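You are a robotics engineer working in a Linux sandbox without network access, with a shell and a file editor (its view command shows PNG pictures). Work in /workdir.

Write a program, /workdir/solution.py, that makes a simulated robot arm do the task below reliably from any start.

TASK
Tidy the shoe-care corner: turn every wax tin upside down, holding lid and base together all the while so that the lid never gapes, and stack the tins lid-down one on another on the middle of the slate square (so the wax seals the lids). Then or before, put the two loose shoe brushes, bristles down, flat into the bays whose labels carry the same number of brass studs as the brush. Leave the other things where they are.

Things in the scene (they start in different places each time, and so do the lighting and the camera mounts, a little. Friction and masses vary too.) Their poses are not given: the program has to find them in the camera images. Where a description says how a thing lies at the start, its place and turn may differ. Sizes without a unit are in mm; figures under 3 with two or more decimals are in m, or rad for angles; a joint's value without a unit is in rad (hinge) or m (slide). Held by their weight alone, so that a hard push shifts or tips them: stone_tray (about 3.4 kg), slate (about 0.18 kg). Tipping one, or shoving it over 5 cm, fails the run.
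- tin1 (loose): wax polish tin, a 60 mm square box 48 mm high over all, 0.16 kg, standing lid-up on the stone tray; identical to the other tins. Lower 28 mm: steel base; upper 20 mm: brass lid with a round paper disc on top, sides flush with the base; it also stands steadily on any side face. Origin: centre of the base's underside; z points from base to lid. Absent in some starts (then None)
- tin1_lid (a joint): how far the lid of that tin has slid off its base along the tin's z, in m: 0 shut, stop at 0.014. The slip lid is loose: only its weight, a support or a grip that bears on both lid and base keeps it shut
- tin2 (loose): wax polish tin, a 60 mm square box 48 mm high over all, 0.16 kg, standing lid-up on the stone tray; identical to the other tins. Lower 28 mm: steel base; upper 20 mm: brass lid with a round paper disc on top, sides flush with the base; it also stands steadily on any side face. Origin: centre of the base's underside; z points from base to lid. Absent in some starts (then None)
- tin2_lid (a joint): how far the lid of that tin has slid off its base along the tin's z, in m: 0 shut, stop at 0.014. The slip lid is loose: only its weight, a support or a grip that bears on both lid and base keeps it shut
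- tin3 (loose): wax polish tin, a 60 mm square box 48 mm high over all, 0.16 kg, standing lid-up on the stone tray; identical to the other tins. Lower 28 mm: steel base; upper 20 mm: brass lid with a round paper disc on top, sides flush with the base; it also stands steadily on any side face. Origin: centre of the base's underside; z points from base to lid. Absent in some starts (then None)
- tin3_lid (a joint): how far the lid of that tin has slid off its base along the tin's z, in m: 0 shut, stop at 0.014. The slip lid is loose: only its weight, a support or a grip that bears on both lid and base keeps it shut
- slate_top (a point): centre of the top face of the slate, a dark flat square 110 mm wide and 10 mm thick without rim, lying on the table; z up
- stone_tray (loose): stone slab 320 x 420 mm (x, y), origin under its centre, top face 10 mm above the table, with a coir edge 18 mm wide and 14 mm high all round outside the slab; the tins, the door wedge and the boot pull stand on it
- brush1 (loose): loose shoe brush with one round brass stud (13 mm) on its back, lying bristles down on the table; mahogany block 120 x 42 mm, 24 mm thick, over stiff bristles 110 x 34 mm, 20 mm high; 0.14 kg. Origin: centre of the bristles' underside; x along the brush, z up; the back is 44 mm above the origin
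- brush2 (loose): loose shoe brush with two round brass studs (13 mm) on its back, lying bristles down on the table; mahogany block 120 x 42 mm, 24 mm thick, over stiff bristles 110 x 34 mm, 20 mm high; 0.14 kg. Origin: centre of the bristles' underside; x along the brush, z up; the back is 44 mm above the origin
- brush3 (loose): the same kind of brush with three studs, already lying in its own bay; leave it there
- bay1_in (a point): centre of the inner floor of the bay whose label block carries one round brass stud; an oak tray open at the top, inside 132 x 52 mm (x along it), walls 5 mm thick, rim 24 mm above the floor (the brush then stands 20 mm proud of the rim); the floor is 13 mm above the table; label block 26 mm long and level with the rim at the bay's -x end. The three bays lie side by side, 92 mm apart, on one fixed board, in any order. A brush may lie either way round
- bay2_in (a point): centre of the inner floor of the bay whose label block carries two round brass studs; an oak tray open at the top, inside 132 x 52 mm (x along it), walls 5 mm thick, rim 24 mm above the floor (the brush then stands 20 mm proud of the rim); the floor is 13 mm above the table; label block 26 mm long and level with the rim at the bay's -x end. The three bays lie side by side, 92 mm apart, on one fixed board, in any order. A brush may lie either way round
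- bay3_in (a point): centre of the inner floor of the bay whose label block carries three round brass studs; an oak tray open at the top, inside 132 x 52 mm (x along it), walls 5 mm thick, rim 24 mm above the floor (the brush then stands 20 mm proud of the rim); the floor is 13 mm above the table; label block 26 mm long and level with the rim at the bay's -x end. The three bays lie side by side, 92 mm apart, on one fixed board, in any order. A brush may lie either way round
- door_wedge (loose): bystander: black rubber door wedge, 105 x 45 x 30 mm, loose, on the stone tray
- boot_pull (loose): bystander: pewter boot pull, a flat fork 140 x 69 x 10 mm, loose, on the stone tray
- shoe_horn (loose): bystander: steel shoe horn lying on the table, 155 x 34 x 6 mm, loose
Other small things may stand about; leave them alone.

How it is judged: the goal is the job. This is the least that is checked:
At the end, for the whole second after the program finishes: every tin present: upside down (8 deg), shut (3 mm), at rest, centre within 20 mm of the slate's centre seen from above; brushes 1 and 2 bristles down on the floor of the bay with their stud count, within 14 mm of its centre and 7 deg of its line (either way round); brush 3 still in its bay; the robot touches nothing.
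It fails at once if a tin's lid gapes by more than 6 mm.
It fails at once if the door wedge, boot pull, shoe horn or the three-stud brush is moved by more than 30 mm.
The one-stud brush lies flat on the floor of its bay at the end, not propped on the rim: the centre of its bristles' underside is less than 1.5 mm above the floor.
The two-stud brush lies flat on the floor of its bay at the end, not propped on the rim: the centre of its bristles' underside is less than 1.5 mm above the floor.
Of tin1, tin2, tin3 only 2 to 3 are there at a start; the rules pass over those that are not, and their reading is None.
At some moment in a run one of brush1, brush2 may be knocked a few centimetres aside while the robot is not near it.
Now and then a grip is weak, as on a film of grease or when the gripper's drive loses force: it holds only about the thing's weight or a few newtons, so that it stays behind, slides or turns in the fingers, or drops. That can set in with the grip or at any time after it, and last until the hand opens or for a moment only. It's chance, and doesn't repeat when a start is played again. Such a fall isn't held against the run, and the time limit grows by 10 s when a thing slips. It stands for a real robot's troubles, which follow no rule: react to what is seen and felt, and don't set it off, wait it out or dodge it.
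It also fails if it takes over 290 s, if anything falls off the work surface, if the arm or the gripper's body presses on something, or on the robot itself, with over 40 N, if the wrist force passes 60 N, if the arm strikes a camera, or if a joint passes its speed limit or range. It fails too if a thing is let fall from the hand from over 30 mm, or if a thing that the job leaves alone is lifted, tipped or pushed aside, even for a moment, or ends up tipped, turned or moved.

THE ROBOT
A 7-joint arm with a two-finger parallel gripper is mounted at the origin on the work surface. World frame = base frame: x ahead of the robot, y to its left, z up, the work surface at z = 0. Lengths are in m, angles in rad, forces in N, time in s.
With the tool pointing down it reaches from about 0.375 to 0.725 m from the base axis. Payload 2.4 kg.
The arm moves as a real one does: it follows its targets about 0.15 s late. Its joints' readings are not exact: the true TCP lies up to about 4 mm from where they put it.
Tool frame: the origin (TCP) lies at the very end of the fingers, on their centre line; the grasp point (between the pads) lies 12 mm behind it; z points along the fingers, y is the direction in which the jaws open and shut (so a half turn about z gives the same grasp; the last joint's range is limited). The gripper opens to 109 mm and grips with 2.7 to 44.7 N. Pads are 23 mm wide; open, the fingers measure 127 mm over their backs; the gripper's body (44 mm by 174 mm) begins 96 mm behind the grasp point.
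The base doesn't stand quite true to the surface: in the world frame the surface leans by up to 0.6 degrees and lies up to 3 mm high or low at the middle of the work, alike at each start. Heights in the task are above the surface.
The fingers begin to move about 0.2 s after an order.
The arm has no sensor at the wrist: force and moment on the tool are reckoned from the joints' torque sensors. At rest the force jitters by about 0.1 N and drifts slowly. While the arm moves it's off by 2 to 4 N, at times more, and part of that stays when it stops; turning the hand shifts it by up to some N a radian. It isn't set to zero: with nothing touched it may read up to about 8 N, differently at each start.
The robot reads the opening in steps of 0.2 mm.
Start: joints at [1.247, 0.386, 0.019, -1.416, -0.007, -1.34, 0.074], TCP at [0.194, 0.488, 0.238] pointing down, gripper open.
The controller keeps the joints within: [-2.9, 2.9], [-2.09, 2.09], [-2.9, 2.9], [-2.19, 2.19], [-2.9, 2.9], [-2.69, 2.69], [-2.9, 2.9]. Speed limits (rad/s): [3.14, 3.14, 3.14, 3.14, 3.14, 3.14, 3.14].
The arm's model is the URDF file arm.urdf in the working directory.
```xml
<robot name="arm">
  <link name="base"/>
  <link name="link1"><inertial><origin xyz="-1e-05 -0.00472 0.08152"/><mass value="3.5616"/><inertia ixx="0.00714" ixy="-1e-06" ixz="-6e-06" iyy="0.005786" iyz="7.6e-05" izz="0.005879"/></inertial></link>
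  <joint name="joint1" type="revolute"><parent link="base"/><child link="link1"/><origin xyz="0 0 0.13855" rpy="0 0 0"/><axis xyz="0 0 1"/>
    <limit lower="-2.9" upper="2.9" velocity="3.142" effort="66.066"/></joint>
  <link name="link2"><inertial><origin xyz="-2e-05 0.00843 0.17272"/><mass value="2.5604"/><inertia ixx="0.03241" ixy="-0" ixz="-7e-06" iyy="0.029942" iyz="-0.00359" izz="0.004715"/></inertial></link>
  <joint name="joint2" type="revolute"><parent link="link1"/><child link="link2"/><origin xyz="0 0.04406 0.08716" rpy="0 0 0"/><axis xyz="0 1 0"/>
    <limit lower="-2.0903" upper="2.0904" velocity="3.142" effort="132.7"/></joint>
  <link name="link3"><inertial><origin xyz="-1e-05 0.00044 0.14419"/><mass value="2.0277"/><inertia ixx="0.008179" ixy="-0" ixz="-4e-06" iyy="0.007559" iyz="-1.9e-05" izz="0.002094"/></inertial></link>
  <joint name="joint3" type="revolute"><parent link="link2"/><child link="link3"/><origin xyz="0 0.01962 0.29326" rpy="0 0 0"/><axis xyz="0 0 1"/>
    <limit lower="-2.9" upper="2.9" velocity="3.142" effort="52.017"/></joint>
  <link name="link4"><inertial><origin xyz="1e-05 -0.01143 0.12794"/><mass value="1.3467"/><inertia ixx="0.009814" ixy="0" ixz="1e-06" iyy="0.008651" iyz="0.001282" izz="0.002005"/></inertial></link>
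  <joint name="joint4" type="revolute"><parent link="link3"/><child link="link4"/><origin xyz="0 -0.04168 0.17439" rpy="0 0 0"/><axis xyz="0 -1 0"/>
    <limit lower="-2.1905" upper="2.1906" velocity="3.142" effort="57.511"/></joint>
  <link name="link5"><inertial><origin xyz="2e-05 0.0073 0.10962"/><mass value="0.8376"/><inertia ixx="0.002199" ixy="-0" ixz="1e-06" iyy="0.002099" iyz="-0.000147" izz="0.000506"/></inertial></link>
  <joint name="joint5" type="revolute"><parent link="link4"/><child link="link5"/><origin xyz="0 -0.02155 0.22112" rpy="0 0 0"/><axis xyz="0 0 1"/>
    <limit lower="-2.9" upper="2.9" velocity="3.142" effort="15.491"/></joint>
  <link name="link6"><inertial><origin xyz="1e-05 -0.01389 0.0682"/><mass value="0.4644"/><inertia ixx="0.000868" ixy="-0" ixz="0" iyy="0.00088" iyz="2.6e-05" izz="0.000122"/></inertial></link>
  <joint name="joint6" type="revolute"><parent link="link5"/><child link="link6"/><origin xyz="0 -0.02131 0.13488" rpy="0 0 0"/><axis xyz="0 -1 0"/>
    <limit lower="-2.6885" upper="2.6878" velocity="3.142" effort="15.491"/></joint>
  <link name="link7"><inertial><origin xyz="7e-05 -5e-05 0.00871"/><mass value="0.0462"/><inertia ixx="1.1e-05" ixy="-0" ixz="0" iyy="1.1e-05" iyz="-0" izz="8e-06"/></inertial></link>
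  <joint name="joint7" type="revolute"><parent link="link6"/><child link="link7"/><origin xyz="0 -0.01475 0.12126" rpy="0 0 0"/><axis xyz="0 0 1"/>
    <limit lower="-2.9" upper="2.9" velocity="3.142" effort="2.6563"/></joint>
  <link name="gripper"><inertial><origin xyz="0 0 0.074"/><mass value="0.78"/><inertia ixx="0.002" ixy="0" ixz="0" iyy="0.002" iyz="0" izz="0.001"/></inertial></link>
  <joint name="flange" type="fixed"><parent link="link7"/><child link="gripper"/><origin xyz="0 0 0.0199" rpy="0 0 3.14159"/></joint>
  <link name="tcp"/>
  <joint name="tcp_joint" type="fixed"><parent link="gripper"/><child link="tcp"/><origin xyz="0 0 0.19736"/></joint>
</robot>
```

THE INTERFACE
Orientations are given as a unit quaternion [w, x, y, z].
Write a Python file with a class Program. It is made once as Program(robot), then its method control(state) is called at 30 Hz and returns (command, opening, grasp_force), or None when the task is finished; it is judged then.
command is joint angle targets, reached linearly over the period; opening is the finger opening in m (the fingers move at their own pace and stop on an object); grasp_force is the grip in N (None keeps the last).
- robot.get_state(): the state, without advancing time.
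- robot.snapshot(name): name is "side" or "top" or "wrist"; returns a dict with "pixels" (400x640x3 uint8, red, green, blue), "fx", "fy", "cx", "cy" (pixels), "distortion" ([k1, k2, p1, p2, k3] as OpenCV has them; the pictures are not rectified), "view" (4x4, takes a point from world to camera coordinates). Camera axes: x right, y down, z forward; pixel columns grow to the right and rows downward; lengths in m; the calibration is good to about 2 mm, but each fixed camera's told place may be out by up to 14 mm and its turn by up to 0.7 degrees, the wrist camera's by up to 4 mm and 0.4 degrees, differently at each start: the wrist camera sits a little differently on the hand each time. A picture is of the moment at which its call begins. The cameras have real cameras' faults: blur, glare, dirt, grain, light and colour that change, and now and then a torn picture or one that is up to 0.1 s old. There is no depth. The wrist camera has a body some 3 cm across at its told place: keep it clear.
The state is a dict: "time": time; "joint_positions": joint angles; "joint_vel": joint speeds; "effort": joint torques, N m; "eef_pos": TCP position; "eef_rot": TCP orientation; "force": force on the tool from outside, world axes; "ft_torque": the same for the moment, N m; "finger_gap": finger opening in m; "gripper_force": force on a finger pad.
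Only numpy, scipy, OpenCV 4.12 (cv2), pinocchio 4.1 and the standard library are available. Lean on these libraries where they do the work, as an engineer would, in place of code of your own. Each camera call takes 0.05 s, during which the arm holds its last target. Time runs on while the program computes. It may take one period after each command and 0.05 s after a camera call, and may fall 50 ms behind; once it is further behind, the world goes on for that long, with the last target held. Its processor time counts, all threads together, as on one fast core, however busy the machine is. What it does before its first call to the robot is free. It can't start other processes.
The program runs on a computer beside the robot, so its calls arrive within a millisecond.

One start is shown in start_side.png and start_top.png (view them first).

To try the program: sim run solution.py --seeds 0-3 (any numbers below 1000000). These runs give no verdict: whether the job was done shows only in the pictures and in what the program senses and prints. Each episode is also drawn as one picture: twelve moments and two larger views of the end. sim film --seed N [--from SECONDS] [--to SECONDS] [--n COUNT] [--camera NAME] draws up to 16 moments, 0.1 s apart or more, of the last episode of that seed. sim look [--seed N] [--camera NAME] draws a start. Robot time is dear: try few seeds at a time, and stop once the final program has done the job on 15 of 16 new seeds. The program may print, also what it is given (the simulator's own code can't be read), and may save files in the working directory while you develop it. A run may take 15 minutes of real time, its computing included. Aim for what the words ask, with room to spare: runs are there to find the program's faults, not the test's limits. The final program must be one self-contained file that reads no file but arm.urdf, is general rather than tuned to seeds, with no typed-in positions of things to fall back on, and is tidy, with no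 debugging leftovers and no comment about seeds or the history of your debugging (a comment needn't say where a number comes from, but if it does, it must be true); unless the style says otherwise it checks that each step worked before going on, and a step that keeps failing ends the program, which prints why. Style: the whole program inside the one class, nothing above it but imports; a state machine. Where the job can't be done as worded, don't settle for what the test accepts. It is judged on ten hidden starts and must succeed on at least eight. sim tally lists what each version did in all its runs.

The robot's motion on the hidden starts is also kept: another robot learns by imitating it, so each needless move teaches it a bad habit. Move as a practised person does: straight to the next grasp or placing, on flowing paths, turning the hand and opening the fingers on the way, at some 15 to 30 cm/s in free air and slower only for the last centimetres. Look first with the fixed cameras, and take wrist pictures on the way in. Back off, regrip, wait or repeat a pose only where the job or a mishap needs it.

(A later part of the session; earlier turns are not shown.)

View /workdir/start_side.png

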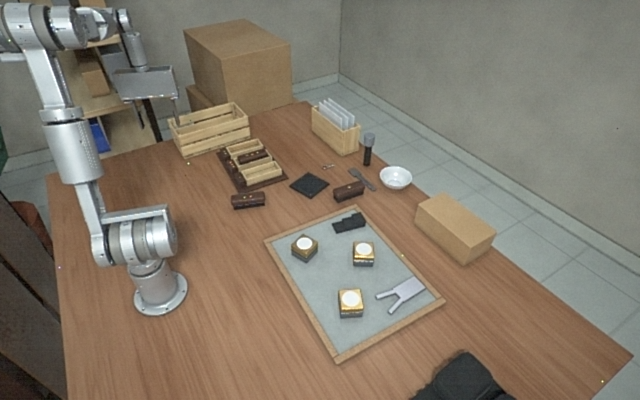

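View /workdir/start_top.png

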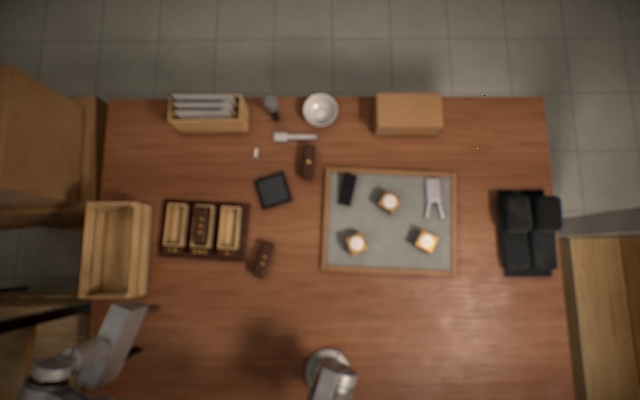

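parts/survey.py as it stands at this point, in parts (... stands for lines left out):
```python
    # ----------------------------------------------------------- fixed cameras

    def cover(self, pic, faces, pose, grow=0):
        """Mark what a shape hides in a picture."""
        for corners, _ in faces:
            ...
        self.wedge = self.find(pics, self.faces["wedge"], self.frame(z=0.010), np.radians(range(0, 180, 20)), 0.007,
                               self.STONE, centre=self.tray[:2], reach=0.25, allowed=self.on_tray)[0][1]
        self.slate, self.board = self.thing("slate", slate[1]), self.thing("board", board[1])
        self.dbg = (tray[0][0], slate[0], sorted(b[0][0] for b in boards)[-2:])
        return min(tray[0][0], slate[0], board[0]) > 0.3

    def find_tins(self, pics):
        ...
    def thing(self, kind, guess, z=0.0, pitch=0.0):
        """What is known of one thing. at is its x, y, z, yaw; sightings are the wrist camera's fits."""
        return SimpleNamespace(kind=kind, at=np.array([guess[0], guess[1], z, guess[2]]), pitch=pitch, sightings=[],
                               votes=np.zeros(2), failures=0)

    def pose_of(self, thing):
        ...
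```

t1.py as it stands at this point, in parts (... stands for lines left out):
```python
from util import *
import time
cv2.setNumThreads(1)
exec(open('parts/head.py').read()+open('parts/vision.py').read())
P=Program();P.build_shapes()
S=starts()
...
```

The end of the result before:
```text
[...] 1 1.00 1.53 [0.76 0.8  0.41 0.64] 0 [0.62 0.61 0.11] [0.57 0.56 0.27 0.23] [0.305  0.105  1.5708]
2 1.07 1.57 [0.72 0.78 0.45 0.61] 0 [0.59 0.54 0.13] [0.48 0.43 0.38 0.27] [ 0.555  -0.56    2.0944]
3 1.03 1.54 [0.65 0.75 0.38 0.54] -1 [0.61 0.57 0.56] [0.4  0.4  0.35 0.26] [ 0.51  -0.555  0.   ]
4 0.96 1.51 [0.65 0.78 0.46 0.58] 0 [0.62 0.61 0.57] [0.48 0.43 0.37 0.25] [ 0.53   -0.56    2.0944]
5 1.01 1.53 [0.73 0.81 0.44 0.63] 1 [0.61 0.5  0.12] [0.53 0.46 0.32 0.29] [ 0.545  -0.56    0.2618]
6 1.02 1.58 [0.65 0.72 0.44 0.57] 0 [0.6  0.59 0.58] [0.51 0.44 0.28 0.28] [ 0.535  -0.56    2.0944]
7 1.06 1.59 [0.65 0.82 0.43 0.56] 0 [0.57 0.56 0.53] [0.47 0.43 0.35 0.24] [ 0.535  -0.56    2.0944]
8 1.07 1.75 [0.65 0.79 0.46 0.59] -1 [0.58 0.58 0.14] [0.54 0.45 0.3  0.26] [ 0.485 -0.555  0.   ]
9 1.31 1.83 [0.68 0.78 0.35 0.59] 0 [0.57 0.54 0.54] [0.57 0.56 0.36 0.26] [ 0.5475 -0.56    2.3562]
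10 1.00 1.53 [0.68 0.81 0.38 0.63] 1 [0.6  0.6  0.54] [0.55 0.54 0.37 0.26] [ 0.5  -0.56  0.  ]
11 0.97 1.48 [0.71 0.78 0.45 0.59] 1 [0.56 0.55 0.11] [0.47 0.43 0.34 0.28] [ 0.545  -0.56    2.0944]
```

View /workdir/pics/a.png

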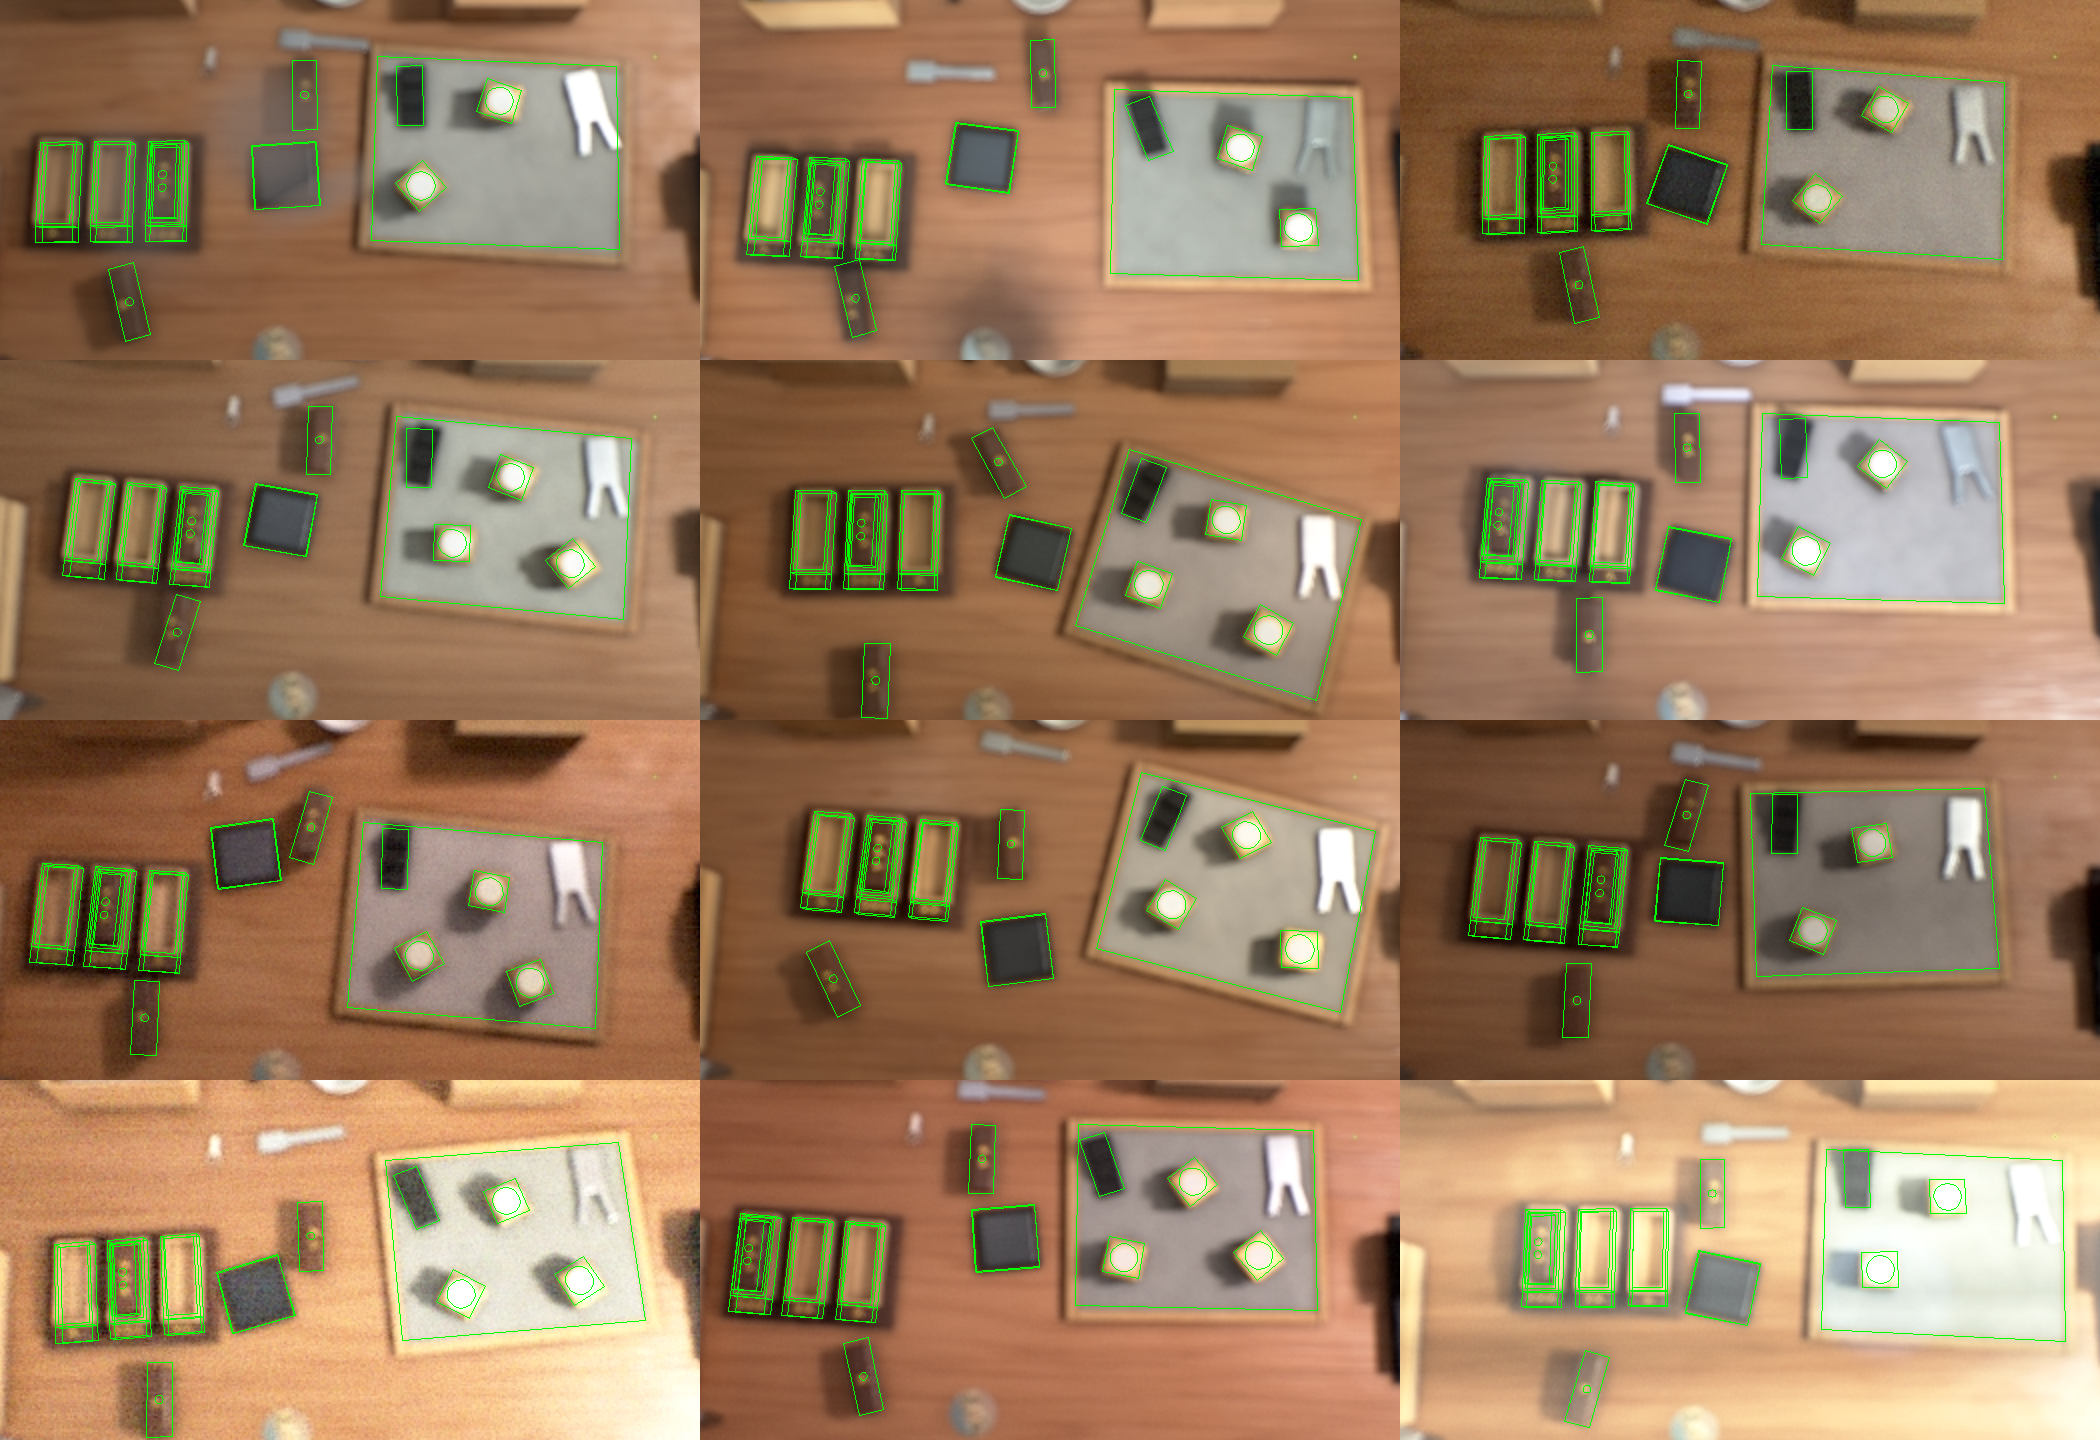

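```bash
cd /workdir; cat > parts/head.py <<'E'
import copy
from types import SimpleNamespace

import cv2
import numpy as np
import pinocchio as pin
from scipy.spatial.transform import Rotation


class Program:
    """Tidies the shoe-care corner: the brushes into their bays, then the tins lid-down on the slate.

    A tin is turned over in two quarter turns, each made by leaning the hand from one side to the
    other with the pads across the seam of lid and base: first onto its side where it stands, then,
    on the way to the slate, onto its lid.

    Each state is a generator that yields once per control period and returns the next state's name:

        survey -> choose -> approach -> grasp -> carry -> release -> choose ... -> finish
        a thing that isn't where it should be: -> recover -> choose

    A hand pose is [x, y, z, heading, lean]: the TCP, the bearing of the hand's camera side, and the
    angle by which the fingers point from straight down towards that bearing.
    """

    PERIOD = 1 / 30
    WORK_RING = (0.25, 0.76)  # distances from the base between which things are looked for
    GRIP = 35.0
    JOINT_SPEED = 2.0
    LEAN_ON, LEAN_BACK = np.radians(50), np.radians(-40)  # less when the camera hangs below the hand
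    UPRIGHT, SIDEWAYS, LID_DOWN = 0.0, np.pi / 2, np.pi  # a tin's pitch
    BAY_PITCH, BAY_FLOOR, LABEL_X = 0.092, 0.013, -0.084
    MAX_FAILURES = 5

    TABLE, STONE, COIR, SLATE = (165, 112, 78), (158, 158, 152), (185, 140, 95), (50, 53, 58)
    MAHOGANY, WALNUT, BRISTLE = (100, 66, 54), (78, 54, 45), (40, 38, 36)
    OAK, OAK_FLOOR = (222, 182, 125), (175, 138, 92)
    BRASS, PAPER, STEEL = (205, 163, 70), (228, 226, 222), (100, 99, 100)

    def __init__(self, robot):
        cv2.setNumThreads(1)
        self.model = pin.buildModelFromUrdf("arm.urdf")
        self.data = self.model.createData()
        self.tcp = self.model.getFrameId("tcp")
        self.build_shapes()
        self.robot = robot
        self.state = robot.get_state()
        self.joints = np.array(self.state["joint_positions"])
        tool = self.tool_pose(self.state)
        self.origin = np.r_[tool[:3, 3], np.arctan2(tool[1, 0], tool[0, 0]), 0.0]
        self.moves, self.clock, self.haste = [], 0.0, 0.0
        self.opening = self.state["finger_gap"]
        self.mount_shift = np.zeros(3)
        self.brushes, self.tins, self.job, self.hold = [], [], None, None
        self.final_checks = 0
        self.states = {
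            "survey": self.survey, "choose": self.choose, "approach": self.approach, "grasp": self.grasp,
            "carry": self.carry, "release": self.release, "recover": self.recover, "finish": self.finish,
        }
        self.activity = self.survey()

    def control(self, state):
        self.state = state
        while True:
            try:
                next(self.activity)
                return self.advance(), self.opening, self.GRIP
            except StopIteration as end:
                if end.value is None:
                    return None
                self.activity = self.states[end.value]()

E
cat > parts/states.py <<'E'
    # ------------------------------------------------------------------ states

    def survey(self):
        """Find everything with the fixed cameras, and the wrist camera's place on the hand."""
        shot, pixels = self.still("wrist")
        shift, share = self.fit_pads(shot, pixels, self.state)
        if share > 0.6:
            self.mount_shift = shift
        for _ in range(3):
            self.camera_shifts = np.zeros((2, 2))
            pics = self.fixed_pictures()
            if self.find_fixtures(pics):
                pics = [self.shifted(pic, shift) for pic, shift in zip(pics, self.camera_shifts)]
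                self.tins = [self.thing("tin", at, 0.034) for score, at, _ in self.find_tins(pics) if score > 0.3]
                self.brushes = [self.thing("brush", at) for score, at, _ in self.find_brushes(pics, 2) if score > 0.2]
                if len(self.tins) >= 2 and len(self.brushes) == 2:
                    return "choose"
            yield
        return self.give_up("the fixed cameras don't show the tray, slate, board, tins and brushes")

    def choose(self):
        """Take the next thing and plan its grasp. Brushes go first, while no stack stands in the way."""
        brushes = [b for b in self.brushes if not b.done]
        tins = [t for t in self.tins if not t.done]
        begun = [t for t in brushes + tins if self.job and t is self.job.thing]
        if not brushes and not tins:
            return "finish"
        if begun:
            thing = begun[0]
        elif brushes:
            # The longer way leads over the board, whose labels are read in passing.
            thing = max(brushes, key=lambda b: np.linalg.norm(b.at[:2] - self.goal()[:2]))
        else:
            thing = min(tins, key=lambda t: np.linalg.norm(t.at[:2] - self.slate.at[:2]))
        if thing.failures >= self.MAX_FAILURES:
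            return self.give_up(f"a {thing.kind} could not be put in its place in {thing.failures} tries")
        self.job = self.plan_brush(thing) if thing.kind == "brush" else self.plan_tin(thing)
        if self.job is None:
            return self.give_up(f"a {thing.kind} lies where the hand can't get at it")
        return "approach"
        yield

    def approach(self):
        """Fly to the grasp, steering by wrist pictures; the last stretch needs the thing in sight."""
        job, thing = self.job, self.job.thing
        self.opening = job.width + 0.026
        grasp, here = self.grasp_pose(), self.goal()
        if np.linalg.norm(grasp[:3] - here[:3]) < 0.035 and abs(grasp[3] - here[3]) < 0.1:
            # The fingers are still about the thing: they only have to swing to the new lean.
            end = self.glide(grasp - here)
            yield from self.wait_until(end - 0.3)
            seen = yield from self.steer(np.zeros(5), lambda count: count >= 1, end + 0.8)
        else:
            slant = np.tan(0.75 * job.lean)
            back = np.array([-slant * np.cos(grasp[3]), -slant * np.sin(grasp[3]), 1, 0, 0])
            near = 0.046 if thing.kind == "tin" else 0.034
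            thing.sightings.clear()
            arrival = self.travel(grasp + 0.105 * back)
            end = self.glide((near - 0.105) * back, 0.85, arrival - 0.45)
            seen = yield from self.steer(near * back, lambda count: count >= 3 and self.clock > end - 0.4, end + 1.2)
            if seen:
                end = self.glide(-near * back, 0.75)
                yield from self.steer(np.zeros(5), lambda count: self.clock > end - 0.4, end)
        if not seen:
            return self.mishap("is not in sight", "recover")
        yield from self.wait_until(self.end_of_moves() - 0.05)
        return "grasp"

    def grasp(self):
        """Close the fingers and check that they hold the thing firmly, at its width."""
        job, start = self.job, self.state["time"]
        self.opening, firm = 0.0, 0
        while firm < 3 and self.state["time"] < start + 1.5 and self.state["finger_gap"] > job.width - 0.008:
            yield
            firm = firm + 1 if self.state["gripper_force"] > 0.6 * self.GRIP else 0
        fits = abs(self.state["finger_gap"] - job.width) < 0.004
        if firm < 3 or not fits:
            yield from self.open_fingers()
            return self.mishap("was not gripped well", "choose" if fits else "recover")
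        tool = self.tool_pose(self.state)
        grip = np.linalg.inv(tool) @ self.pose_of(job.thing)
        grip[1, 3] = 0.0
        grip[:3, :3] = (self.hand_frame([0, 0, 0, job.quarter, job.lean])[:3, :3].T
                        @ self.frame(pitch=job.thing.pitch)[:3, :3])
        self.hold = SimpleNamespace(grip=grip, slip=np.zeros(3), gap=self.state["finger_gap"])
        return "carry"

    def carry(self):
        """Take the thing to its place, watching it in the hand, and lower it until it is felt to touch."""
        job, above = self.job, np.array([0, 0, 0.005, 0, 0])
        if job.thing.kind == "brush" and job.place != "spot":
            job.slot = self.slot_for(job.thing)
            if job.slot is None:
                yield from self.read_labels()
                job.slot = self.slot_for(job.thing)
            if job.slot is None:
                return self.give_up("the studs could not be counted")
        self.travel(self.place_pose() + above)
        rest = 2
        while self.clock < self.end_of_moves() - 0.25:
            yield
            rest -= 1
            if self.dropped():
                return self.lost_hold()
            if rest > 0 or self.clock > self.end_of_moves() - 0.4:
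                continue
            rest = 7
            pic = yield from self.look()
            slipped = self.track_hold(pic)
            if slipped is None:
                return self.lost_hold()
            if slipped:
                self.answer_slip()
                self.halt()
                self.travel(self.place_pose() + above)
            else:
                if job.place == "bay":
                    self.sight(pic, self.board)
                self.nudge(self.place_pose() + above)
        touched = yield from self.lower()
        if self.dropped():
            return self.lost_hold()
        if not touched:
            print(f"The {job.thing.kind} was lowered without feeling its support.")
        return "release"

    def release(self):
        """Let go, and check with the wrist camera that the thing stands where it was meant to."""
        job, thing = self.job, self.job.thing
        self.settle(thing, self.tool_pose(self.state) @ self.held_pose())
        self.hold = None
        yield from self.open_fingers()
        if job.place == "spot":
            return "choose"
        for _ in range(3):
            pic = yield from self.look()
            if self.sight(pic, thing, wide=False) and self.in_place(thing):
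                thing.done = True
                return "choose"
        return self.mishap("is not seen in its place", "recover")

    def recover(self):
        """Look from above for a thing that has fallen or moved, and find how it lies now."""
        thing = self.job.thing
        self.halt()
        if self.opening == 0.0:
            yield from self.open_fingers()
        for attempt in range(3):
            if attempt and not self.find_stray(thing):
                continue
            bearing = np.arctan2(thing.at[1], thing.at[0])
            heading = np.clip(self.goal()[3], bearing - 1.6, bearing + 1.6)
            radius = np.linalg.norm(thing.at[:2])
            xy = thing.at[:2] * np.clip(radius, 0.38, 0.70) / radius
            self.opening = 0.109
            self.travel(np.r_[xy, 0.19, heading, 0.0])
            yield from self.wait_until(self.end_of_moves() + 0.2)
            for _ in range(2):
                pic = yield from self.look()
                if self.identify(pic, thing):
                    thing.done = self.in_place(thing)
                    return "choose"
        return self.give_up(f"a {thing.kind} can't be found again")

    def finish(self):
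        """Lift the hand clear and check with the fixed cameras that nothing is left lying about."""
        self.glide(np.array([0, 0, 0.075, 0, 0]))
        yield from self.wait_until(self.end_of_moves() + 0.1)
        pics = self.fixed_pictures(1)
        left = [at for score, at, _ in self.find_tins(pics) if score > 0.4]
        self.final_checks += 1
        if left and self.final_checks > 2:
            return self.give_up("a tin still seems to stand on the tray")
        if left:
            self.tins += [self.thing("tin", at, 0.034) for at in left]
            return "choose"
        print(f"Done: {len(self.tins)} tins stacked lid-down, both brushes in their bays.")
        return None

    @staticmethod
    def give_up(reason):
        print(f"Stopped: {reason}.")

    def mishap(self, what, following):
        thing = self.job.thing
        thing.failures += 1
        print(f"{self.state['time']:.1f} s: the {thing.kind} {what}.")
        return following

    # --------------------------------------------------------- parts of states

    def steer(self, offset, ready, deadline):
        """Keep the path's end at offset from the grasp pose until ready(number of sightings)."""
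        thing, count, rest = self.job.thing, 0, 0
        while not ready(count):
            if self.clock > deadline:
                return False
            rest -= 1
            wanted = [t for t in (thing, self.board, self.slate)
                      if self.in_view(t) and (t is thing or t.weight < 0.2)]
            if rest > 0 or not wanted:
                yield
                continue
            rest = 5
            pic = yield from self.look()
            for other in wanted[:2]:
                count += self.sight(pic, other) and other is thing
            self.nudge(self.grasp_pose() + offset)
        return True

    def open_fingers(self):
        self.opening, start = self.job.width + 0.026, self.state["time"]
        while self.state["finger_gap"] < self.job.width + 0.012 and self.state["time"] < start + 1.5:
            yield

    def lower(self):
        """Creep down until the upward force rises. Returns whether it did."""
        forces, start = [], self.clock
        while self.clock < start + 1.3 and not self.dropped():
            forces.append(self.state["force"][2])
            if forces[-1] - np.median(forces[-12:-3] or forces[:1]) > 4.0:
                self.halt(self.state["eef_pos"][2])
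                return True
            self.origin[2] -= 0.018 * min(1.0, (self.clock - start) / 0.2) * self.PERIOD
            yield
        return False

    def dropped(self):
        return self.state["finger_gap"] < self.hold.gap - 0.006

    def lost_hold(self):
        thing = self.job.thing
        thing.at[:2] = (self.tool_pose(self.state) @ self.held_pose())[:2, 3]
        self.hold = None
        return self.mishap("slipped out of the fingers", "recover")

    def answer_slip(self):
        """After a slip, go on only if the thing is near its place and can still be set down there."""
        job = self.job
        self.mishap("moved in the fingers", None)
        here, goal = self.state["eef_pos"], self.place_pose()
        onward = np.linalg.norm(goal[:2] - here[:2]) < np.linalg.norm(job.thing.at[:2] - here[:2])
        if job.place != "spot" and onward and self.can_set_down(goal):
            return
        job.place, job.spot, job.end_heading = "spot", job.thing.at[:2].copy(), self.current()[3]
        options = []
        for turns in (-1, 0, 1, 2) if job.thing.kind == "tin" else (0,):
            job.end_lean = job.lean - turns * np.pi / 2
            goal = self.place_pose()
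            options.append((not self.can_set_down(goal), abs(goal[4] - self.current()[4]), job.end_lean))
        job.end_lean = min(options)[2]

    def can_set_down(self, goal):
        tips = self.apply(self.hand_frame(goal), np.array([[0.0115, 0, 0], [-0.0115, 0, 0]]))
        return -0.85 < goal[4] < 1.0 and tips[:, 2].min() > self.destination()[1] + 0.002

    def read_labels(self):
        """Carry the brush in front of the board, where the wrist camera has the labels in view."""
        xy = self.apply(self.pose_of(self.board), np.array([-0.12, 0, 0]))[:2]
        self.travel(np.r_[xy, 0.20, self.job.end_heading, 0.0])
        yield from self.wait_until(self.end_of_moves())
        for _ in range(4):
            pic = yield from self.look()
            self.sight(pic, self.board)
            self.count_brush_studs(pic, self.job.thing, self.tool_pose(self.state) @ self.held_pose())

    def settle(self, thing, pose):
        """Note how a thing lies that is let go at pose."""
        thing.sightings.clear()
        if thing.kind == "tin":
            thing.pitch = round(np.arccos(np.clip(pose[2, 2], -1, 1)) / self.SIDEWAYS) * self.SIDEWAYS
        axis = pose[:, 2] if thing.pitch == self.SIDEWAYS else pose[:, 0]
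        thing.at = np.r_[pose[:3, 3], np.arctan2(axis[1], axis[0])]

    def in_place(self, thing):
        if thing.kind == "tin":
            height = thing.at[2] - 0.024 - self.stack_top()
            return (thing.pitch == self.LID_DOWN and abs(height) < 0.012
                    and np.linalg.norm(thing.at[:2] - self.slate.at[:2]) < 0.012)
        slot = self.slot_for(thing)
        if slot is None:
            return False
        offset = self.apply(np.linalg.inv(self.bay_pose(slot)), thing.at[:3])
        turn = self.wrap(thing.at[3] - self.board.at[3], np.pi)
        return abs(offset[0]) < 0.0065 and abs(offset[1]) + 0.06 * abs(turn) < 0.006 and offset[2] < 0.008

    # ---------------------------------------------------------------- planning

    def bay_pose(self, slot):
        return self.pose_of(self.board) @ self.frame(y=slot * self.BAY_PITCH, z=self.BAY_FLOOR)

    def free_slots(self):
        return [slot for slot in (-1, 0, 1) if slot != self.taken_slot]

    def slot_for(self, brush):
        """The brush's bay, or None while the studs are in doubt. A positive vote means one stud."""
        vote = brush.vote - sum(b.vote for b in self.brushes if b is not brush)
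        if min(abs(vote), abs(self.board.vote)) < 0.25:
            return None
        return self.free_slots()[int(vote * self.board.vote < 0)]

    def stack_top(self):
        return self.slate.at[2] + 0.010 + 0.048 * sum(t.done for t in self.tins)

    def support(self, xy):
        """The height of what a thing at xy stands on."""
        turn = self.frame(yaw=self.slate.at[3])[:2, :2]
        on_slate = np.abs((xy - self.slate.at[:2]) @ turn).max() < 0.055
        return 0.010 if on_slate or self.on_tray(xy, 0.018) else 0.0

    def destination(self):
        """The x, y at which the held thing is to stand, and the height of its support there."""
        job = self.job
        if job.place == "bay":
            floor = self.bay_pose(job.slot)[:3, 3]
            return floor[:2], floor[2]
        if job.place == "stack":
            return self.slate.at[:2], self.stack_top()
        return job.spot, job.thing.at[2] - self.centre_height(job.thing.kind, job.thing.pitch)

    def centre_height(self, kind, pitch):
        """How far a thing's origin lies above its support."""
        return 0.0 if kind == "brush" else 0.030 if pitch == self.SIDEWAYS else 0.024

    def grasp_pose(self, job=None):
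        job = job or self.job
        heading = job.heading + self.wrap(job.thing.at[3] + job.quarter - job.heading)
        offset = [job.tip[0] * np.cos(heading), job.tip[0] * np.sin(heading), job.tip[1]]
        return np.r_[job.thing.at[:3] + offset, heading, job.lean]

    def held_pose(self, slip=None):
        """The held thing's pose in the tool frame; slip is its shift along x and z and its turn about y."""
        slip = self.hold.slip if slip is None else slip
        pose = self.hold.grip.copy()
        pose[:3, :3] = self.frame(pitch=slip[2])[:3, :3] @ pose[:3, :3]
        pose[:3, 3] += [slip[0], 0, slip[1]]
        return pose

    def place_pose(self):
        """The hand pose that puts the held thing level on its destination."""
        job, held = self.job, self.held_pose()
        heading = job.end_heading
        if job.place == "bay":
            heading += self.wrap(self.board.at[3] - heading, np.pi)
        pose = np.array([0, 0, 0, heading, job.end_lean - self.hold.slip[2]])
        placed = self.hand_frame(pose) @ held
        xy, floor = self.destination()
        pitch = self.SIDEWAYS if abs(placed[2, 2]) < 0.5 else self.UPRIGHT
        pose[:3] = np.r_[xy, floor + self.centre_height(job.thing.kind, pitch)] - placed[:3, 3]
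        return pose

    def headings(self, yaw, step, xy):
        """The headings yaw + k * step that the last joint allows at xy."""
        bearing = np.arctan2(xy[1], xy[0])
        return [h for h in yaw + step * np.arange(-8, 9) if abs(h - bearing) < 2.7]

    def route_cost(self, poses, thing, width, cache):
        """Joint travel through hand poses, plus penalties for awkward postures and tight places."""
        cost, last = 0.0, self.joints
        for pose in poses:
            key = tuple(np.round(pose, 3))
            if key not in cache:
                joints = self.posture(pose)
                tight = self.shortfall(pose[None], self.hand_points(width + 0.026)[0], thing, unknown=True)[0]
                cache[key] = joints, 80 * max(tight + 0.015, 0)
            joints, penalty = cache[key]
            if joints is None:
                return np.inf
            awkward = max(joints[5] + 0.6, 0) + max(joints[3] + 0.7, 0) + max(-1.95 - joints[3], 0)
            cost += np.linalg.norm((joints - last) * [1.5, 1.5, 1, 1, 1, 1, 0.6]) + 5 * awkward + penalty
            last = joints
        return cost

    def plan_brush(self, brush):
        options, cache = [], {}
        for heading in self.headings(brush.at[3], np.pi, brush.at):
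            for end in self.headings(self.board.at[3], np.pi, self.board.at):
                job = SimpleNamespace(thing=brush, width=0.042, tip=(0.0, 0.030), lean=0.0, end_lean=0.0, place="bay",
                                      heading=heading, quarter=heading - brush.at[3], end_heading=end)
                poses = [self.grasp_pose(job), np.r_[self.board.at[:2], 0.045, end, 0.0]]
                options.append((self.route_cost(poses, brush, job.width, cache), job))
        return self.cheapest(options)

    def plan_tin(self, tin):
        """The tin's next transfer, chosen with a view to the rest of its way to the stack.

        tip is the TCP's offset from the tin's centre, along the heading and upward. It lays the pads
        across the seam and keeps the fingertips off the ground both before and after the turn.
        """
        on, back, quarter = self.LEAN_ON, self.LEAN_BACK, np.pi / 2
        if tin.pitch == self.UPRIGHT:
            ways = [(0.0, quarter, on, back, (0.007, -0.005), "spot")]
        elif tin.pitch == self.SIDEWAYS:
            ways = [(0.0, 2 * np.pi, on, back, (0.009, -0.008), "stack"),
                    (np.pi, 2 * np.pi, back, on, (-0.007, -0.008), "stack"),
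                    (0.0, 2 * np.pi, 0.0, 0.0, (0.004, -0.010), "spot"),
                    (np.pi, 2 * np.pi, 0.0, 0.0, (-0.004, -0.010), "spot")]
        else:
            ways = [(0.0, quarter, 0.0, 0.0, (0.0, -0.015), "stack")]
        stack = np.r_[self.slate.at[:2], self.stack_top() + 0.016]
        stack_headings = self.headings(self.slate.at[3], quarter, stack)
        spot, options, cache = self.free_spot(tin), [], {}
        for offset, step, lean, end_lean, tip, place in ways:
            for heading in self.headings(tin.at[3] + offset, step, tin.at):
                job = SimpleNamespace(thing=tin, width=0.060, tip=tip, lean=lean, end_lean=end_lean, place=place,
                                      heading=heading, quarter=heading - tin.at[3], spot=spot)
                grasp = self.grasp_pose(job)
                if place == "stack":
                    routes = [(end, [np.r_[stack, end, end_lean]]) for end in stack_headings]
                else:
                    routes = []
                    for end in heading + np.radians([0, -20, 20, -45, 45, -90, 90]):
                        first, last = (back, on) if offset else (on, back)
                        final = min(stack_headings, key=lambda h: abs(h - end))
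                        routes.append((end, [np.r_[spot, 0.032, end, end_lean], np.r_[spot, 0.032, end, first],
                                             np.r_[stack, final, last]]))
                for end, poses in routes:
                    cost = self.route_cost([grasp] + poses, tin, job.width, cache) + 2.0 * (place == "spot")
                    options.append((cost, SimpleNamespace(**vars(job), end_heading=end)))
        return self.cheapest(options)

    @staticmethod
    def cheapest(options):
        cost, job = min(options, key=lambda o: o[0], default=(np.inf, None))
        return job if np.isfinite(cost) else None

    def free_spot(self, tin):
        """Where to turn a tin: where it stands, or if it has left the tray, the nearest free place there."""
        if self.on_tray(tin.at[:2], -0.04):
            return tin.at[:2].copy()
        return min((t.home for t in self.tins if t.done or t is tin), key=lambda xy: np.linalg.norm(xy - tin.at[:2]))

    def hand_points(self, gap):
        """Points on the outside of the hand's body and camera, and on the fingertips, in the tool frame."""
        body = [(x, y, z) for x in (-0.022, 0.022) for y in np.linspace(-0.087, 0.087, 5) for z in (-0.108, -0.15, -0.19)]
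        camera = [(0.101, 0.017, -0.176), (0.084, 0.017, -0.158), (0.098, 0.017, -0.162)]
        tips = [(x, side * (gap / 2 + 0.009), 0.0) for x in (-0.0115, 0.0115) for side in (-1, 1)]
        return np.array(body + camera), np.array(tips)

    def obstacles(self, ignored):
        """Upright cylinders (x, y, radius, top) about the known things."""
        rows = [(*self.bay_pose(slot)[:2, 3], 0.095, 0.037) for slot in (-1, 0, 1)]
        bars = [(self.bay_pose(self.taken_slot), 0.044), (self.frame(*self.wedge[:2], 0.010, self.wedge[2]), 0.030)]
        bars += [(self.pose_of(b), 0.044) for b in self.brushes if b is not ignored]
        for pose, height in bars:
            rows += [(*(pose @ [x, 0, 0, 1])[:2], 0.030, pose[2, 3] + height) for x in (-0.04, 0.0, 0.04)]
        rows += [(*t.at[:2], 0.043, t.at[2] + self.centre_height("tin", t.pitch)) for t in self.tins if t is not ignored]
        return np.array(rows)

    def shortfall(self, poses, points, ignored, unknown=False):
        """How much higher the hand would have to be at each pose to keep points of it above everything."""
        world = np.array([self.apply(self.hand_frame(pose), points) for pose in poses])
        xy, things = world[..., :2], self.obstacles(ignored)
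        over = np.linalg.norm(xy[:, :, None] - things[:, :2], axis=3) < things[:, 2] + 0.015
        top = np.where(over, things[:, 3], 0.012).max(2)
        if unknown:  # What stands beyond the surveyed things may be tall.
            known = (self.on_tray(xy, 0.04) | (np.linalg.norm(xy, axis=2) < 0.62)
                     | (np.linalg.norm(xy - self.slate.at[:2], axis=2) < 0.2))
            top = np.where(known, top, np.maximum(top, 0.11))
        return (top - world[..., 2]).max(1)

    # ------------------------------------------------------------------ motion

    def hand_frame(self, pose):
        return self.frame(*pose[:4], -pose[4], np.pi)

    def solve(self, pose, joints):
        """Joint angles for a hand pose, near the given ones, the third joint held. Also the error left."""
        target, joints = pin.SE3(self.hand_frame(pose)), joints.copy()
        for _ in range(15):
            jacobian = pin.computeFrameJacobian(self.model, self.data, joints, self.tcp, pin.LOCAL)
            error = pin.log6(self.data.oMf[self.tcp].actInv(target)).vector
            if np.abs(error).max() < 2e-5:
                break
            jacobian[:, 2] = 0
            step = jacobian.T @ np.linalg.solve(jacobian @ jacobian.T + 1e-5 * np.eye(6), error)
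            joints += step / max(1.0, np.abs(step).max() / 0.5)
            joints = np.clip(joints, self.model.lowerPositionLimit + 0.05, self.model.upperPositionLimit - 0.05)
        return joints, np.abs(error).max()

    def posture(self, pose):
        """The elbow-up joint angles for a hand pose, or None if it is out of reach."""
        wrist = self.apply(self.hand_frame(pose), np.array([0, 0, -0.34]))
        bearing = np.arctan2(wrist[1], wrist[0])
        joints, error = self.solve(pose, np.array([bearing, 0.6, 0, -1.4, 0, -1.2, bearing - pose[3]]))
        return joints if error < 1e-3 and joints[5] < -0.25 and abs(joints[6]) < 2.7 else None

    def current(self, clock=None):
        """The commanded pose: the sum of overlapping smooth moves, which makes one flowing path."""
        clock = self.clock if clock is None else clock
        return self.origin + sum(change * (1 - np.cos(np.pi * min(max((clock - start) / duration, 0), 1))) / 2
                                 for change, start, duration in self.moves)

    def goal(self):
        return self.current(np.inf)

    def end_of_moves(self):
        return max([self.clock] + [start + duration for _, start, duration in self.moves])

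    def advance(self):
        """The next joint targets. The path's clock slows down where a joint would be too fast."""
        step, self.haste = self.PERIOD + self.haste, 0.0
        seed = self.joints * [1, 1, 0.95, 1, 1, 1, 1]
        joints, _ = self.solve(self.current(self.clock + step), seed)
        limit = self.JOINT_SPEED * step
        excess = np.abs(joints - self.joints).max() / limit
        if excess > 1:
            step /= excess
            joints, _ = self.solve(self.current(self.clock + step), seed)
        self.joints = self.joints + np.clip(joints - self.joints, -1.1 * limit, 1.1 * limit)
        self.clock += step
        self.origin = self.origin + sum(m[0] for m in self.moves if m[1] + m[2] <= self.clock)
        self.moves = [m for m in self.moves if m[1] + m[2] > self.clock]
        return self.joints

    @staticmethod
    def duration(change):
        return 0.35 + max(np.linalg.norm(change[:3]) / 0.24, np.hypot(0.8 * change[3], change[4]) / 1.2)

    def glide(self, change, duration=None, start=None):
        """Add a move to the path. Returns the time at which it ends."""
        duration = duration or self.duration(change)
        start = self.clock if start is None else max(start, self.clock)
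        self.moves.append((change, start, duration))
        return start + duration

    def nudge(self, goal):
        """Bend the path so that it ends at goal."""
        change = goal - self.goal()
        if np.abs(change).max() > 1e-4:
            self.glide(change, max(self.duration(change) - 0.05, 0.5 * (self.end_of_moves() - self.clock)))

    def halt(self, z=None):
        self.origin, self.moves = self.current(), []
        if z is not None:
            self.origin[2] = z

    def wait_until(self, clock):
        while self.clock < clock:
            yield

    def travel(self, goal):
        """Rise, cross and sink to goal, overlapping the three as far as the things below allow.

        Returns the time at which the crossing ends.
        """
        start = self.goal()
        points, ignored = np.vstack(self.hand_points(max(self.opening, self.state["finger_gap"]))), None
        if self.hold:
            ignored = self.job.thing
            corners = self.corners[ignored.kind]
            points = np.vstack([points, self.apply(self.held_pose(), corners)])
        across = (goal - start) * [1, 1, 0, 1, 1]
        length = np.linalg.norm(across[:2]) + 0.04 * np.abs(across[3:]).sum()
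        phase = np.linspace(0, 1, 41)
        part = (1 - np.cos(np.pi * phase)) / 2
        needed = start[2] + self.shortfall(start + part[:, None] * across, points, ignored)
        needed += min(0.016, 0.005 + 0.1 * np.linalg.norm(across[:2]))
        needed[np.minimum(part, 1 - part) * length < 0.002] = -1.0
        top = max(needed.max(), start[2], goal[2])
        cross_time, up = self.duration(across), np.array([0, 0, 1.0, 0, 0])

        def lead(low, times):
            """The time of a rise from low to top, and how far it must be ahead of the crossing."""
            time = self.duration((top - low) * up)
            if needed.max() <= low:
                time = max(time, cross_time)
            share = np.clip((needed - low) / max(top - low, 1e-6), 0, 1)
            return time, max(0.0, np.max(time * np.arccos(1 - 2 * share) / np.pi - times))

        rise_time, delay = lead(start[2], phase * cross_time)
        sink_time, linger = lead(goal[2], (1 - phase) * cross_time)
        self.glide((top - start[2]) * up, rise_time)
        arrival = self.glide(across, cross_time, self.clock + delay)
        self.glide((goal[2] - top) * up, sink_time, arrival + linger - sink_time)
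        return arrival

    # ------------------------------------------------------------ wrist camera

    def look(self):
        """Take a wrist picture. The path runs ahead before and after it, to make up for the held target."""
        self.haste = 0.025
        yield
        shot, state = self.robot.snapshot("wrist"), self.state
        self.haste = 0.025
        tool = self.tool_pose(state)
        view = shot["view"] @ tool @ self.frame(*self.mount_shift) @ np.linalg.inv(tool)
        pic = self.picture(shot, cv2.medianBlur(shot["pixels"], 3), view)
        pic.tool = tool
        pic.twist = pin.computeFrameJacobian(self.model, self.data, np.array(state["joint_positions"]), self.tcp,
                                             pin.LOCAL_WORLD_ALIGNED) @ state["joint_vel"]
        for side in (-1, 1):
            finger = self.walls(0.025, 0.010, -0.09, 0.0, None, y=side * (state["finger_gap"] / 2 + 0.005))
            self.cover(pic, finger, tool, 4)
        self.camera = np.linalg.inv(tool) @ np.linalg.inv(view)
        return pic

    def in_view(self, thing):
        """Whether the wrist camera points at a thing now."""
        point = thing.at[:3] + ([0, 0, 0.04] if thing.kind in ("brush", "board") else 0)
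        x, y, z = self.apply(np.linalg.inv(self.tool_pose(self.state) @ self.camera), point)
        slack = 0.07 if thing.kind == "board" else 0.0
        return z < 0.5 and abs(x) < 0.45 * z + slack and abs(y) < 0.31 * z + slack

    def sight(self, pic, thing, wide=None):
        """Measure a thing in a wrist picture and merge that with the earlier sightings."""
        kind, brush = thing.kind, thing.kind == "brush"
        if self.hold:
            pic = self.shifted(pic, np.zeros(2))
            self.cover(pic, self.brush_faces(1), pic.tool @ self.held_pose(), 5)
        if kind == "board":
            filled = [self.taken_slot] + [self.slot_for(b) for b in self.brushes if b.done]
            shapes = [(self.board_faces(filled), self.edges[kind])]
        elif brush:
            counts = (1, 2) if abs(thing.vote) < 0.25 else (1 if thing.vote > 0 else 2,)
            shapes = [(self.brush_faces(n), self.edges[kind, n]) for n in counts]
        else:
            shapes = [(self.faces[kind], self.edges[kind])]
        wide = not thing.sightings if wide is None else wide
        reach, cell, turns = 0.021, 0.003, [0]
        if wide:
            reach, turns = (0.075, range(-48, 49, 12)) if brush else (0.036, (-6, 0, 6))
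        if kind == "board":
            cell, turns = 0.004, [0]
        ground = self.STONE if self.on_tray(thing.at[:2]) else self.TABLE
        rest, yaws = self.frame(z=thing.at[2], pitch=thing.pitch), thing.at[3] + np.radians(turns)
        score, guess, edges = max(((*self.best_match(pic, faces, rest, yaws, thing.at[:2], reach, cell, ground), edges)
                                   for faces, edges in shapes), key=lambda m: m[0])
        at, share, count = self.fit_thing(pic, edges, np.r_[guess[:2], thing.at[2], guess[2]], thing.pitch)
        self.note("sight", pic, thing, edges, at, score, share, count)
        if score < 0.25 or share < 0.6 or count < (70 if kind == "board" else 24):
            thing.sightings[:] = thing.sightings[1:] if brush else thing.sightings
            return False
        drift = np.linalg.norm(pic.twist[:3] + np.cross(pic.twist[3:], at[:3] - pic.tool[:3, 3]))
        error = 0.5 + 4 * np.linalg.norm(pic.eye - at[:3]) + 25 * drift
        thing.sightings.append((at, error ** -2))
        self.merge(thing)
        if brush:
            self.count_brush_studs(pic, thing, self.frame(*at))
        elif kind == "board":
            first, second = (self.stud_vote(pic, self.label_faces, self.frame(*at) @ self.frame(
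                self.LABEL_X, slot * self.BAY_PITCH), 0.038) for slot in self.free_slots())
            thing.vote += first - second
        return True

    def fit_thing(self, pic, edges, at, pitch):
        for span in (14, 6):
            at, share, count = self.fit_edges(pic, edges, lambda p: self.frame(*p, pitch), at,
                                              [0.004, 0.004, 0.0015, 0.08], span)
        return at, share, count

    def merge(self, thing):
        """A thing is at the weighted median of its best sightings, which passes over stale and torn pictures."""
        best = sorted(thing.sightings, key=lambda s: s[1])[-5:]
        values, weights = np.array([s[0] for s in best]), np.array([s[1] for s in best])
        at = np.quantile(values, 0.5, axis=0, weights=weights, method="inverted_cdf")
        agree = np.linalg.norm(values[:, :2] - at[:2], axis=1) < 0.003
        if agree.any():
            at = np.average(values[agree], axis=0, weights=weights[agree])
        thing.at, thing.weight = at, weights.sum()

    def stud_vote(self, pic, faces_for, pose, z):
        """By how much one stud fits the picture better than two do; zero if they are out of sight."""
        around = self.apply(pose, np.array([[[x, y, z] for x in (-0.012, 0.012) for y in (-0.012, 0.012)]]))
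        if self.unseen(pic, self.project(pic, around)).any():
            return 0.0
        yaw = np.arctan2(pose[1, 0], pose[0, 0])
        one, two = (self.best_match(pic, faces_for(count), self.frame(z=pose[2, 3]), [yaw], pose[:2, 3], 0.003, 0.001,
                                    self.MAHOGANY, 0.0)[0] for count in (1, 2))
        self.note("vote", one, two)
        return one - two if max(one, two) > 0.45 else 0.0

    def count_brush_studs(self, pic, brush, pose):
        brush.vote += self.stud_vote(
            pic, lambda count: self.plate(0.070, 0.022, 0.044, self.MAHOGANY) + self.brush_studs(count), pose, 0.045)

    def track_hold(self, pic):
        """Follow the held thing in the hand. Returns whether it has slipped, or None if it is gone."""
        thing, hold = self.job.thing, self.hold
        edges = self.edges["tin" if thing.kind == "tin" else ("brush", 1 if thing.vote > 0 else 2)]

        def fit(slip, spread, span):
            return self.fit_edges(pic, edges, lambda p: pic.tool @ self.held_pose(p), slip, spread, span)

        slip, share, count = fit(hold.slip, [0.002, 0.002, 0.03], 12)
        self.note("hold", pic, thing, edges, pic.tool @ self.held_pose(slip), slip, share, count)
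        return False

    def identify(self, pic, thing):
        return False

    def find_stray(self, thing):
        return False

    def note(self, *a):
        pass

E
python3 - <<'E'
s=open('parts/survey.py').read()
s=s.replace('''    def cover(self''','''    def still(self, camera, count=3):
        """A camera's calibration, and the median of some of its pictures, free of grain and tears."""
        shots = [self.robot.snapshot(camera) for _ in range(count)]
        return shots[0], np.median([shot["pixels"] for shot in shots], axis=0).astype(np.uint8)

    def fixed_pictures(self, count=3):
        stills = [self.still(camera, count) for camera in ("top", "side")]
        return [self.shifted(self.picture(shot, pixels, shot["view"]), shift)
                for (shot, pixels), shift in zip(stills, self.camera_shifts)]

    def cover(self''')
s=s.replace("        self.dbg = (tray[0][0], slate[0], sorted(b[0][0] for b in boards)[-2:])\n","")
s=s.replace("votes=np.zeros(2), failures=0)","weight=0.0, home=guess[:2], vote=0.0, failures=0, done=False)")
open('parts/survey.py','w').write(s)
s=open('parts/vision.py').read()
s=s.replace('''        rims = [''','''        self.corners = {
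            "tin": np.array([(x, y, z) for x in (-0.03, 0.03) for y in (-0.03, 0, 0.03) for z in (-0.024, 0.024)]),
            "brush": np.array([(x, y, 0) for x in np.linspace(-0.06, 0.06, 4) for y in (-0.021, 0.021)]),
        }
        rims = [''')
open('parts/vision.py','w').write(s)
s=open('parts/states.py').read()
s=s.replace('''        shift, share = self.fit_pads''','''        self.camera = np.linalg.inv(shot["view"] @ self.tool_pose(self.state))
        shift, share = self.fit_pads''').replace('''        self.camera = np.linalg.inv(tool) @ np.linalg.inv(view)
''','')
open('parts/states.py','w').write(s)
E
cat parts/head.py parts/states.py parts/survey.py parts/vision.py > solution.py
cat > wrap.py <<'E'


import pickle as _pk, os as _os, time as _tm, traceback as _tb
_Base = Program
class _Rec:
    def __init__(s, r): s.r=r; s.shots=[]
    def get_state(s): return s.r.get_state()
    def snapshot(s, n):
        d=s.r.snapshot(n); s.shots.append((n,s.o.state['time'],d)); return d
class Program(_Base):
    def __init__(s, robot):
        r=_Rec(robot); r.o=s; s.L=[]; s.N=[]; s.last=None
        super().__init__(r)
    def sight(s, pic, thing, *a, **k):
        s._fit=None; s._m=[]
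        r=super().sight(pic, thing, *a, **k)
        s.N.append(('sight',s.state['time'],thing.kind,r,max([m[0] for m in s._m[:2 if thing.kind=='brush' else 1]],default=0),s._fit,thing.at.copy(),thing.vote,np.linalg.norm(pic.twist[:3]),len(s.robot.shots)-1))
        return r
    def best_match(s,*a,**k):
        r=super().best_match(*a,**k)
        if a[6]>.0015: s._m=getattr(s,'_m',[])+[r]
        return r
    def fit_edges(s,pic,edges,place,*a,**k):
        r=super().fit_edges(pic,edges,place,*a,**k)
        s._raw=(pic,edges,place(r[0]))
        s._fit=(r,s.project(pic,s.apply(place(r[0]),edges[0])),pic.view,place(r[0])); return r
    def track_hold(s,pic):
        r=super().track_hold(pic)
        s.N.append(('hold',s.state['time'],s.job.thing.kind,r,0,s._fit,s.hold.slip.copy(),0,0,len(s.robot.shots)-1)); return r
    def control(s, st):
        t=_tm.process_time()
        try: r=super().control(st)
        except Exception: print(_tb.format_exc()); r=None
        name=s.activity.__name__
        s.L.append((name,st,s.current(),s.opening,_tm.process_time()-t,s.joints.copy()))
        if name!=s.last and name=='approach':
            j=s.job; s.N.append(('job',st['time'],j.thing.kind,j.place,np.round(j.thing.at,3),np.degrees([j.heading,j.end_heading,j.lean]).round()))
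        s.last=name
        if r is None or st['time']>280:
            _os.makedirs('rec',exist_ok=True)
            f='rec/%d.pkl'%len(_os.listdir('rec'))
            _pk.dump(dict(L=s.L,N=s.N,shots=s.robot.shots,mount=s.mount_shift,things=[vars(t) for t in [s.slate,s.board]+s.brushes+s.tins],tray=s.tray,taken=s.taken_slot,shifts=s.camera_shifts),open(f,'wb')); print(f)
            return None
        return r
E
cat > show.py <<'E'
import sys
from util import *
R=pickle.load(open('rec/%s.pkl'%sys.argv[1],'rb'))
t0,t1=(float(sys.argv[2]),float(sys.argv[3])) if len(sys.argv)>3 else (0,1e9)
print('mount',R['mount']*1e3)
ev=[];last=None
for l in R['L']:
    if l[0]!=last: ev.append((l[1]['time']-1e-4,'== %s  pos %s gap %.4f'%(l[0],l[1]['eef_pos'],l[1]['finger_gap'])))
    if l[4]>.08: ev.append((l[1]['time'],'   cpu %.2f'%l[4]))
    last=l[0]
ims={}
for n in R['N']:
    if n[0]=='job': ev.append((n[1],str(n[2:])));continue
    if n[5] is None: ev.append((n[1],'  %s %s %s'%(n[0],n[2],n[3])));continue
    (p,sh,c),uv=n[5][:2]
    ev.append((n[1],'   %s %-5s %-5s sc %.2f sh %.2f n %3d %s -> %s vote %.2f v %.2f'%(n[0],n[2],n[3],n[4],sh,c,(p*1e3).round(1),(n[6]*1e3).round(1),n[7],n[8])))
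    if t0<=n[1]<=t1:
        im=ims.setdefault(n[9],R['shots'][n[9]][2]['pixels'].copy())
        for u in uv: cv2.circle(im,(int(u[0]),int(u[1])),2,(0,255,0) if n[3] or n[0]=='hold' else (255,0,0),-1)
        cv2.putText(im,'%.1f'%n[1],(5,30),0,1,(0,255,255),2)
for t,e in sorted(ev,key=lambda e:e[0]):
    if t0<=t<=t1: print('%.2f'%t,e)
ims=list(ims.values());ims=ims[::max(1,-(-len(ims)//30))]
if ims: mont([cv2.resize(i,None,fx=.6,fy=.6,interpolation=cv2.INTER_AREA) for i in ims],5,'a')
E
cat > go.sh <<'E'
cat solution.py wrap.py > dev.py; sim run dev.py --seeds $1
E
sh go.sh 3; python3 show.py 0
```

```text
seed 3: ran (3.08 s, 1.33 s of it while the program computed)
  peaks (forces smoothed over 0.04 s; joint_speed as a share of its limit): {'wrist_N': 0.02, 'joint_speed': 0.0}
  printed:
    Stopped: a brush lies where the hand can't get at it.
    rec/0.pkl
1 run
mount [-0.5323  0.2152 -2.0674]
0.00    cpu 1.58
```

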